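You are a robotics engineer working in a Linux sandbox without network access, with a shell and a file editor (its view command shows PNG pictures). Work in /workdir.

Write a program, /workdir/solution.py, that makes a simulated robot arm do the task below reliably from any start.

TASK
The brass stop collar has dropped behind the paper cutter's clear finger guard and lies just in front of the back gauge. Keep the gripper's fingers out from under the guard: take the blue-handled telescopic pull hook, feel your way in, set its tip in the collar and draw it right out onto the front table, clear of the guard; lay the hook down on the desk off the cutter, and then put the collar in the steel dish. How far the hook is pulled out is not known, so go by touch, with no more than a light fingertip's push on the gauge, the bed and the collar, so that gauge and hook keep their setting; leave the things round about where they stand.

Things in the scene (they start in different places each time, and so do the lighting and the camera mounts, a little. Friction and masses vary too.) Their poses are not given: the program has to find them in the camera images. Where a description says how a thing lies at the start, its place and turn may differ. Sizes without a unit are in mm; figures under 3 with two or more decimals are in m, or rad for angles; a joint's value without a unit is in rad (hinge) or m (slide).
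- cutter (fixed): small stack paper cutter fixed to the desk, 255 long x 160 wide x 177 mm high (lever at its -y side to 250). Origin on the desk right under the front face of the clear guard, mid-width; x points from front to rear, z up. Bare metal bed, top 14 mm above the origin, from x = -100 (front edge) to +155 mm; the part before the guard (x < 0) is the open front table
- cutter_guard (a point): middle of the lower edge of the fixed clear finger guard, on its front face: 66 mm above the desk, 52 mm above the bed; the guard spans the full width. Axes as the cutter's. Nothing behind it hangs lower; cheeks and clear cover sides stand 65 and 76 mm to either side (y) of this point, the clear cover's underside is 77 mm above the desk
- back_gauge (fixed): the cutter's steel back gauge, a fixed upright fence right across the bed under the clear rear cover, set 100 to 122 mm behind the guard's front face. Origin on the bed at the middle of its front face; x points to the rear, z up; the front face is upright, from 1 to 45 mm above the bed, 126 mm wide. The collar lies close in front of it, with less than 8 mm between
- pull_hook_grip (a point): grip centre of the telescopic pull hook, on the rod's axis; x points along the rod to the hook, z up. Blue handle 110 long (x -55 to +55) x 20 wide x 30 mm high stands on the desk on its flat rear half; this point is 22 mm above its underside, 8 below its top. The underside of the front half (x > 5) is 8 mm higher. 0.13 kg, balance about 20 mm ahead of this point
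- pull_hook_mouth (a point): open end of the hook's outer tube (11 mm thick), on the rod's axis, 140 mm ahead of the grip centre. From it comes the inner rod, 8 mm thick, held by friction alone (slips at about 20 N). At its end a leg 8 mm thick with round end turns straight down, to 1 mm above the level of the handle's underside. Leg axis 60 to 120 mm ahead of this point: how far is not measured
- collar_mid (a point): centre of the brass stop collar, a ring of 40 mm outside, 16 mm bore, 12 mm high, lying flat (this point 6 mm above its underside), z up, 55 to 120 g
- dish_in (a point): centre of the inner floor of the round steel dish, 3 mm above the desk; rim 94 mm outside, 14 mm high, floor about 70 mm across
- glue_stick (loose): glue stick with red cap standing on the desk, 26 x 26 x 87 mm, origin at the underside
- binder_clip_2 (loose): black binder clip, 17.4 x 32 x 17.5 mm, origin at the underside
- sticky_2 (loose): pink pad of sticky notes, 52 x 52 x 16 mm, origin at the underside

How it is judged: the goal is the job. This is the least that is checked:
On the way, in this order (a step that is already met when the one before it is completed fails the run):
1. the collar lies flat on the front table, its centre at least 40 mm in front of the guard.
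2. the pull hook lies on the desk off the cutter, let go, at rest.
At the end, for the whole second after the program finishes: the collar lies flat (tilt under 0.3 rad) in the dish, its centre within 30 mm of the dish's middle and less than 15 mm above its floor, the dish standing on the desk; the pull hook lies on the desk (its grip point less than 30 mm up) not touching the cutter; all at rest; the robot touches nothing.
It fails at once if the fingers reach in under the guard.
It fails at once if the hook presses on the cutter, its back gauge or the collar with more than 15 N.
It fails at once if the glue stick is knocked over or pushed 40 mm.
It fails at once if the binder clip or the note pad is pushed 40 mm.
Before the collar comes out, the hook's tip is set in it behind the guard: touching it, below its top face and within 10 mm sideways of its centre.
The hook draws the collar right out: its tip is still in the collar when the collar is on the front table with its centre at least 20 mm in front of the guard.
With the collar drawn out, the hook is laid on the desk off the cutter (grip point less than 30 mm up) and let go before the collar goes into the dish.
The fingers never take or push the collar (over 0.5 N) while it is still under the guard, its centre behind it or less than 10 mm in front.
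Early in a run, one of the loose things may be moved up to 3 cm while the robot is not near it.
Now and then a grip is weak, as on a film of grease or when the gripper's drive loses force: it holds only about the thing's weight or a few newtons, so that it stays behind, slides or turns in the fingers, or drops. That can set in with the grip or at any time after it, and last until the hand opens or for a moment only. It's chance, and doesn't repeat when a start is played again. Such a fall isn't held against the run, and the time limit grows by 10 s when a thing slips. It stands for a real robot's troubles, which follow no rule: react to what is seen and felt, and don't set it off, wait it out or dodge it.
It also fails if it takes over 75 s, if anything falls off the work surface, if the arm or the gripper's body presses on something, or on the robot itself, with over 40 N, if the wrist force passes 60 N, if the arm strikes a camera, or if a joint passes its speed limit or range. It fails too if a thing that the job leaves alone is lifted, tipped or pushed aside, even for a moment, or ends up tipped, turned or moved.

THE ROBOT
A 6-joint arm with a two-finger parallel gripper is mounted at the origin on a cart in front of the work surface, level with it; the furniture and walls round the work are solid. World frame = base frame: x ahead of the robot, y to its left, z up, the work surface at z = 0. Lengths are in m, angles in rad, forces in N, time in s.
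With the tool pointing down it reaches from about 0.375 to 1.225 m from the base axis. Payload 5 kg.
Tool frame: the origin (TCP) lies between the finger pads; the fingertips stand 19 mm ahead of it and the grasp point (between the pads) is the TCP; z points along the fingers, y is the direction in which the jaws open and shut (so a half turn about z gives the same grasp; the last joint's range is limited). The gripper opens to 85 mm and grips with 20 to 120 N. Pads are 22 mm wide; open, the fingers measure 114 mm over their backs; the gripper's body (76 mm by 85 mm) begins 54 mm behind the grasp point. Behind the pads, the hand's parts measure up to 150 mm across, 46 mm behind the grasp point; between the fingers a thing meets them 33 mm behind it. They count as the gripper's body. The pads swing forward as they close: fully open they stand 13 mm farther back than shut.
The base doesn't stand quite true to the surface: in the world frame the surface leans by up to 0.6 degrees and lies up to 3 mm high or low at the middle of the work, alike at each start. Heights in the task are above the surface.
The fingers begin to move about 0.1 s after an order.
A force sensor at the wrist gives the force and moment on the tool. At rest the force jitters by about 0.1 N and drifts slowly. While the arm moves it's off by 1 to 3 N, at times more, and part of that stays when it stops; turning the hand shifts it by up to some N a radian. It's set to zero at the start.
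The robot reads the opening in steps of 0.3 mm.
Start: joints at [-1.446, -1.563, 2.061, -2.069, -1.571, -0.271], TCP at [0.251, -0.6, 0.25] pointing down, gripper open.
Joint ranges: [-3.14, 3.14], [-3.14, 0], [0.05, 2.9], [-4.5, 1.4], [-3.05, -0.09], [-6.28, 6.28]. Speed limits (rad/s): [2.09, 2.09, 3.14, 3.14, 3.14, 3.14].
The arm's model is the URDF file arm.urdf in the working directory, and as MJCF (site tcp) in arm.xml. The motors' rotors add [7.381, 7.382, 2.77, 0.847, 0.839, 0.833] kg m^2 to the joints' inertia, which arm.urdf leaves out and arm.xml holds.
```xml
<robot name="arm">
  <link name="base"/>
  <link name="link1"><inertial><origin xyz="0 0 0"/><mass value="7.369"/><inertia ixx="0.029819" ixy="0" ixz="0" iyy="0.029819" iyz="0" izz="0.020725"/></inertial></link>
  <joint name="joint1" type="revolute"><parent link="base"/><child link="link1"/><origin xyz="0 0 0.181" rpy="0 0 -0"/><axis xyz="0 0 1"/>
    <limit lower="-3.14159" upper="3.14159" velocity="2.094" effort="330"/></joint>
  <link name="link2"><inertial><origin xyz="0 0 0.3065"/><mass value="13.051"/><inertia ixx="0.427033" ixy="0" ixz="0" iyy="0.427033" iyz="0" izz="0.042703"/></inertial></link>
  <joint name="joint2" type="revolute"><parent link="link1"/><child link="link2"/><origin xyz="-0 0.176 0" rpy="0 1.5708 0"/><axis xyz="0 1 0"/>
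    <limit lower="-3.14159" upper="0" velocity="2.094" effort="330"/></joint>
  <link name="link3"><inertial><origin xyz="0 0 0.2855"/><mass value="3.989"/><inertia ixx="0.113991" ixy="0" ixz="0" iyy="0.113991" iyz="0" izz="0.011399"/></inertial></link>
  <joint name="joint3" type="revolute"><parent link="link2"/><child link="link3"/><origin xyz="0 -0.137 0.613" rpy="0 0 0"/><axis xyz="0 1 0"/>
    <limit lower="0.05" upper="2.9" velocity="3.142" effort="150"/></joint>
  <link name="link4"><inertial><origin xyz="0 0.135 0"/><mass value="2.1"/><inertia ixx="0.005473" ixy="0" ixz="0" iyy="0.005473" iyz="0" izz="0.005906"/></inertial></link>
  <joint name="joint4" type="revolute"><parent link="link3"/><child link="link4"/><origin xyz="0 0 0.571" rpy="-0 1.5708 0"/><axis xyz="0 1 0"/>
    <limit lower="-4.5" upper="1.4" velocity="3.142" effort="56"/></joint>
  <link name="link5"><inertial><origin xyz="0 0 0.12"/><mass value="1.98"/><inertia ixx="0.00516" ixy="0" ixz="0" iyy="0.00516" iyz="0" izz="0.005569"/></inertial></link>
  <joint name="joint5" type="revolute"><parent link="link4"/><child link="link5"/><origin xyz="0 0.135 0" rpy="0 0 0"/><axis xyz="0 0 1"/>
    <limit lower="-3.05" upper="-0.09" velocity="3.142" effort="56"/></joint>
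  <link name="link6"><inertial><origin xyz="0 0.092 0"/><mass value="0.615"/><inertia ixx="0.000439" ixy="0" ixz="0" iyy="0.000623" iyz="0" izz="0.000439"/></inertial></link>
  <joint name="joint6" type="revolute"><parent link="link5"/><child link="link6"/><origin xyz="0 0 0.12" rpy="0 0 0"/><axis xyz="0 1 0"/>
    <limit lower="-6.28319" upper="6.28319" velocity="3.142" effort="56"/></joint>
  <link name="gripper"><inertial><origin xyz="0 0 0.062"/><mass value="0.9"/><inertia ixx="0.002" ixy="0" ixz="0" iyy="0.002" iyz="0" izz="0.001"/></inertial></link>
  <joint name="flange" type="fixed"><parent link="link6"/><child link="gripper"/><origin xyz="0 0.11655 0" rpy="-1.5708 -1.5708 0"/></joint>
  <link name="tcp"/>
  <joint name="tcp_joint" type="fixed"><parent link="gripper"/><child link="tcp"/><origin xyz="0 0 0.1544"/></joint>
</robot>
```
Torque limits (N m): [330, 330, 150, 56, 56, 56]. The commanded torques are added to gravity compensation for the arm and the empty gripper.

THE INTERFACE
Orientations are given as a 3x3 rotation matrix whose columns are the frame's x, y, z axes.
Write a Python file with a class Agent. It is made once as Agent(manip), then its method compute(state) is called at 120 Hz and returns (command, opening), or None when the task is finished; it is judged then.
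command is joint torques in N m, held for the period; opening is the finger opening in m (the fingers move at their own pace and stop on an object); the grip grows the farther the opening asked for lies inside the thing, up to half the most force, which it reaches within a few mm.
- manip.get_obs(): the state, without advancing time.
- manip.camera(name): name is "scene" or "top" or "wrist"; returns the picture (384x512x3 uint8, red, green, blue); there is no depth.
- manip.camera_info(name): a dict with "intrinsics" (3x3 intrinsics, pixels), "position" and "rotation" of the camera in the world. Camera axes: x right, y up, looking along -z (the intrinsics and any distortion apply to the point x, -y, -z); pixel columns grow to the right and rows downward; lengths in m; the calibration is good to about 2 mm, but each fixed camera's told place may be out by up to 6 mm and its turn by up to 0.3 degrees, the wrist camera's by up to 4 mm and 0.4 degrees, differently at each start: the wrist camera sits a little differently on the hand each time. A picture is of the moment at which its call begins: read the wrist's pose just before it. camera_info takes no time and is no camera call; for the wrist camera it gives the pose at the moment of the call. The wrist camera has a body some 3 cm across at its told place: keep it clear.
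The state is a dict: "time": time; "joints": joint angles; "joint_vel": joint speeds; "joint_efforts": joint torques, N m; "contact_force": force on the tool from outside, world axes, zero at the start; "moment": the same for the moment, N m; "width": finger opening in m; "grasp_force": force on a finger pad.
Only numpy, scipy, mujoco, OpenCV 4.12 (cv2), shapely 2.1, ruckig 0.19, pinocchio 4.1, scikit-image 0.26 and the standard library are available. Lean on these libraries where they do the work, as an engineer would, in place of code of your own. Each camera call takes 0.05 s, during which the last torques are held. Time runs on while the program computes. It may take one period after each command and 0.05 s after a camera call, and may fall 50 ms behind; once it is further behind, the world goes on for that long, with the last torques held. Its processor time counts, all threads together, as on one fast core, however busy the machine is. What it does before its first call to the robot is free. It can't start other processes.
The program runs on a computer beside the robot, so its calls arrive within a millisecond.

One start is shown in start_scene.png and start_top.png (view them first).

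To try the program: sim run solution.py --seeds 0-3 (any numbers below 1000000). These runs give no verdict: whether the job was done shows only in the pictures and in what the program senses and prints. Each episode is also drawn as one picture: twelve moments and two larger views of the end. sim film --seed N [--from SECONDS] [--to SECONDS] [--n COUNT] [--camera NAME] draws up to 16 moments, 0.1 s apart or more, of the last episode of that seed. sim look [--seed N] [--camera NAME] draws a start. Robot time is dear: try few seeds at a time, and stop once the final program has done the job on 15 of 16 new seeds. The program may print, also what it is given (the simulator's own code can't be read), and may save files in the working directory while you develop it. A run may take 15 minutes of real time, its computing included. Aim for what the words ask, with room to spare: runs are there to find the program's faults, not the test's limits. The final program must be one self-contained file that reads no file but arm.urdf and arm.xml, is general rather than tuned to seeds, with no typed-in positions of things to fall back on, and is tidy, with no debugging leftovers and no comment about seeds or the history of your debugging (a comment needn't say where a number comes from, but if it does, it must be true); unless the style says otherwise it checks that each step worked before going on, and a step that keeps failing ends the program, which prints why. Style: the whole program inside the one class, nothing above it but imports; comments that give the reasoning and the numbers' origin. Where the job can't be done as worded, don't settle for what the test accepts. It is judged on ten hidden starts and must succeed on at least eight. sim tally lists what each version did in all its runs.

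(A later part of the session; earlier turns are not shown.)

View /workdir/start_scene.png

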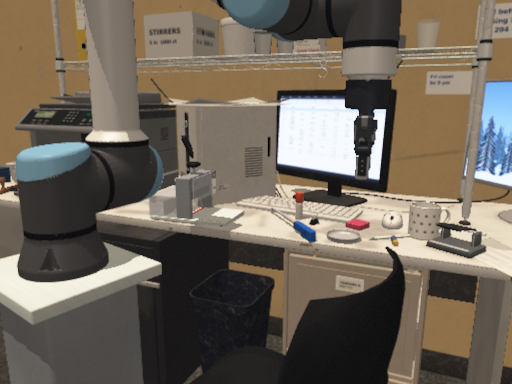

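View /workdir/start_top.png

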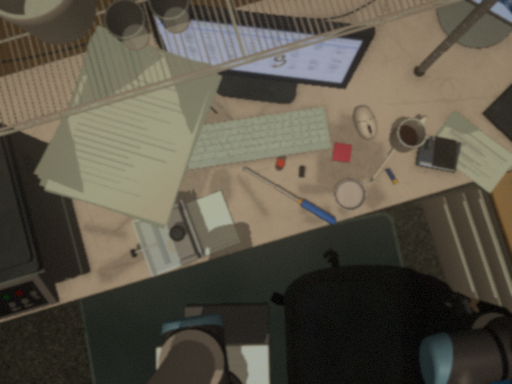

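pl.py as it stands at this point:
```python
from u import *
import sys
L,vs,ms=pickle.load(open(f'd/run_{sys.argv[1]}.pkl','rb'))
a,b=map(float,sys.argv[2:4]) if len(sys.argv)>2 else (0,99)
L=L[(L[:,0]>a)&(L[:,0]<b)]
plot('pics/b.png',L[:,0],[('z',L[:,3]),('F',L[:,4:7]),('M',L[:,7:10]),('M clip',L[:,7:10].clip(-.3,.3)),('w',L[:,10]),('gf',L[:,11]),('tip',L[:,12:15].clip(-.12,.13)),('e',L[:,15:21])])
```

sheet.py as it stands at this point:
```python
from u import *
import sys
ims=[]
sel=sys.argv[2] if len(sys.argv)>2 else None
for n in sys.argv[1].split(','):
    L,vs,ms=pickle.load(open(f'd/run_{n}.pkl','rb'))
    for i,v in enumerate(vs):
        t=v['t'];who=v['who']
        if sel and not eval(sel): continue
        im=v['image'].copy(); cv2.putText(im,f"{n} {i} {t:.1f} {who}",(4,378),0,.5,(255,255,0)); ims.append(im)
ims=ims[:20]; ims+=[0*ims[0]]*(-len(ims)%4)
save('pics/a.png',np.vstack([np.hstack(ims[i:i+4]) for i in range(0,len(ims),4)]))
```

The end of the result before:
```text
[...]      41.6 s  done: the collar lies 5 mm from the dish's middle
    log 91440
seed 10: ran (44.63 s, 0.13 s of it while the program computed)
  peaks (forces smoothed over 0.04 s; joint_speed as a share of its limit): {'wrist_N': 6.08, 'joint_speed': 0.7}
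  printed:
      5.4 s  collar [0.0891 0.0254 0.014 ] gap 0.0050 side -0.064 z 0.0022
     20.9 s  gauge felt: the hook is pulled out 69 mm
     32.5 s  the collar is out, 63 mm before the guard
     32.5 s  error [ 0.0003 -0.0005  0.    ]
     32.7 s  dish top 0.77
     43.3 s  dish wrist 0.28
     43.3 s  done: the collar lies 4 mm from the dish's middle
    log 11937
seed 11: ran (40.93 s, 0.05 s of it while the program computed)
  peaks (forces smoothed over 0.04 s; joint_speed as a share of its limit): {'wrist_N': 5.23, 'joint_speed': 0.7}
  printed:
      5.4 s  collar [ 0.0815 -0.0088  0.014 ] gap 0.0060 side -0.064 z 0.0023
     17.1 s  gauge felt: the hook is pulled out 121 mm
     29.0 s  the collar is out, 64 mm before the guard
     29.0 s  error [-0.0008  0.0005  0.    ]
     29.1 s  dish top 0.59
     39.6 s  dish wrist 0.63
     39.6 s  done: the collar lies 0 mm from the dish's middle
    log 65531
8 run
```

```bash
cd /workdir; python pl.py 76108 30 52; python sheet.py 76108,91440,11937,87628 't>32 and who!="check_hook" or (t>30 and n!="76108")'
```

View /workdir/pics/b.png

View /workdir/pics/a.png

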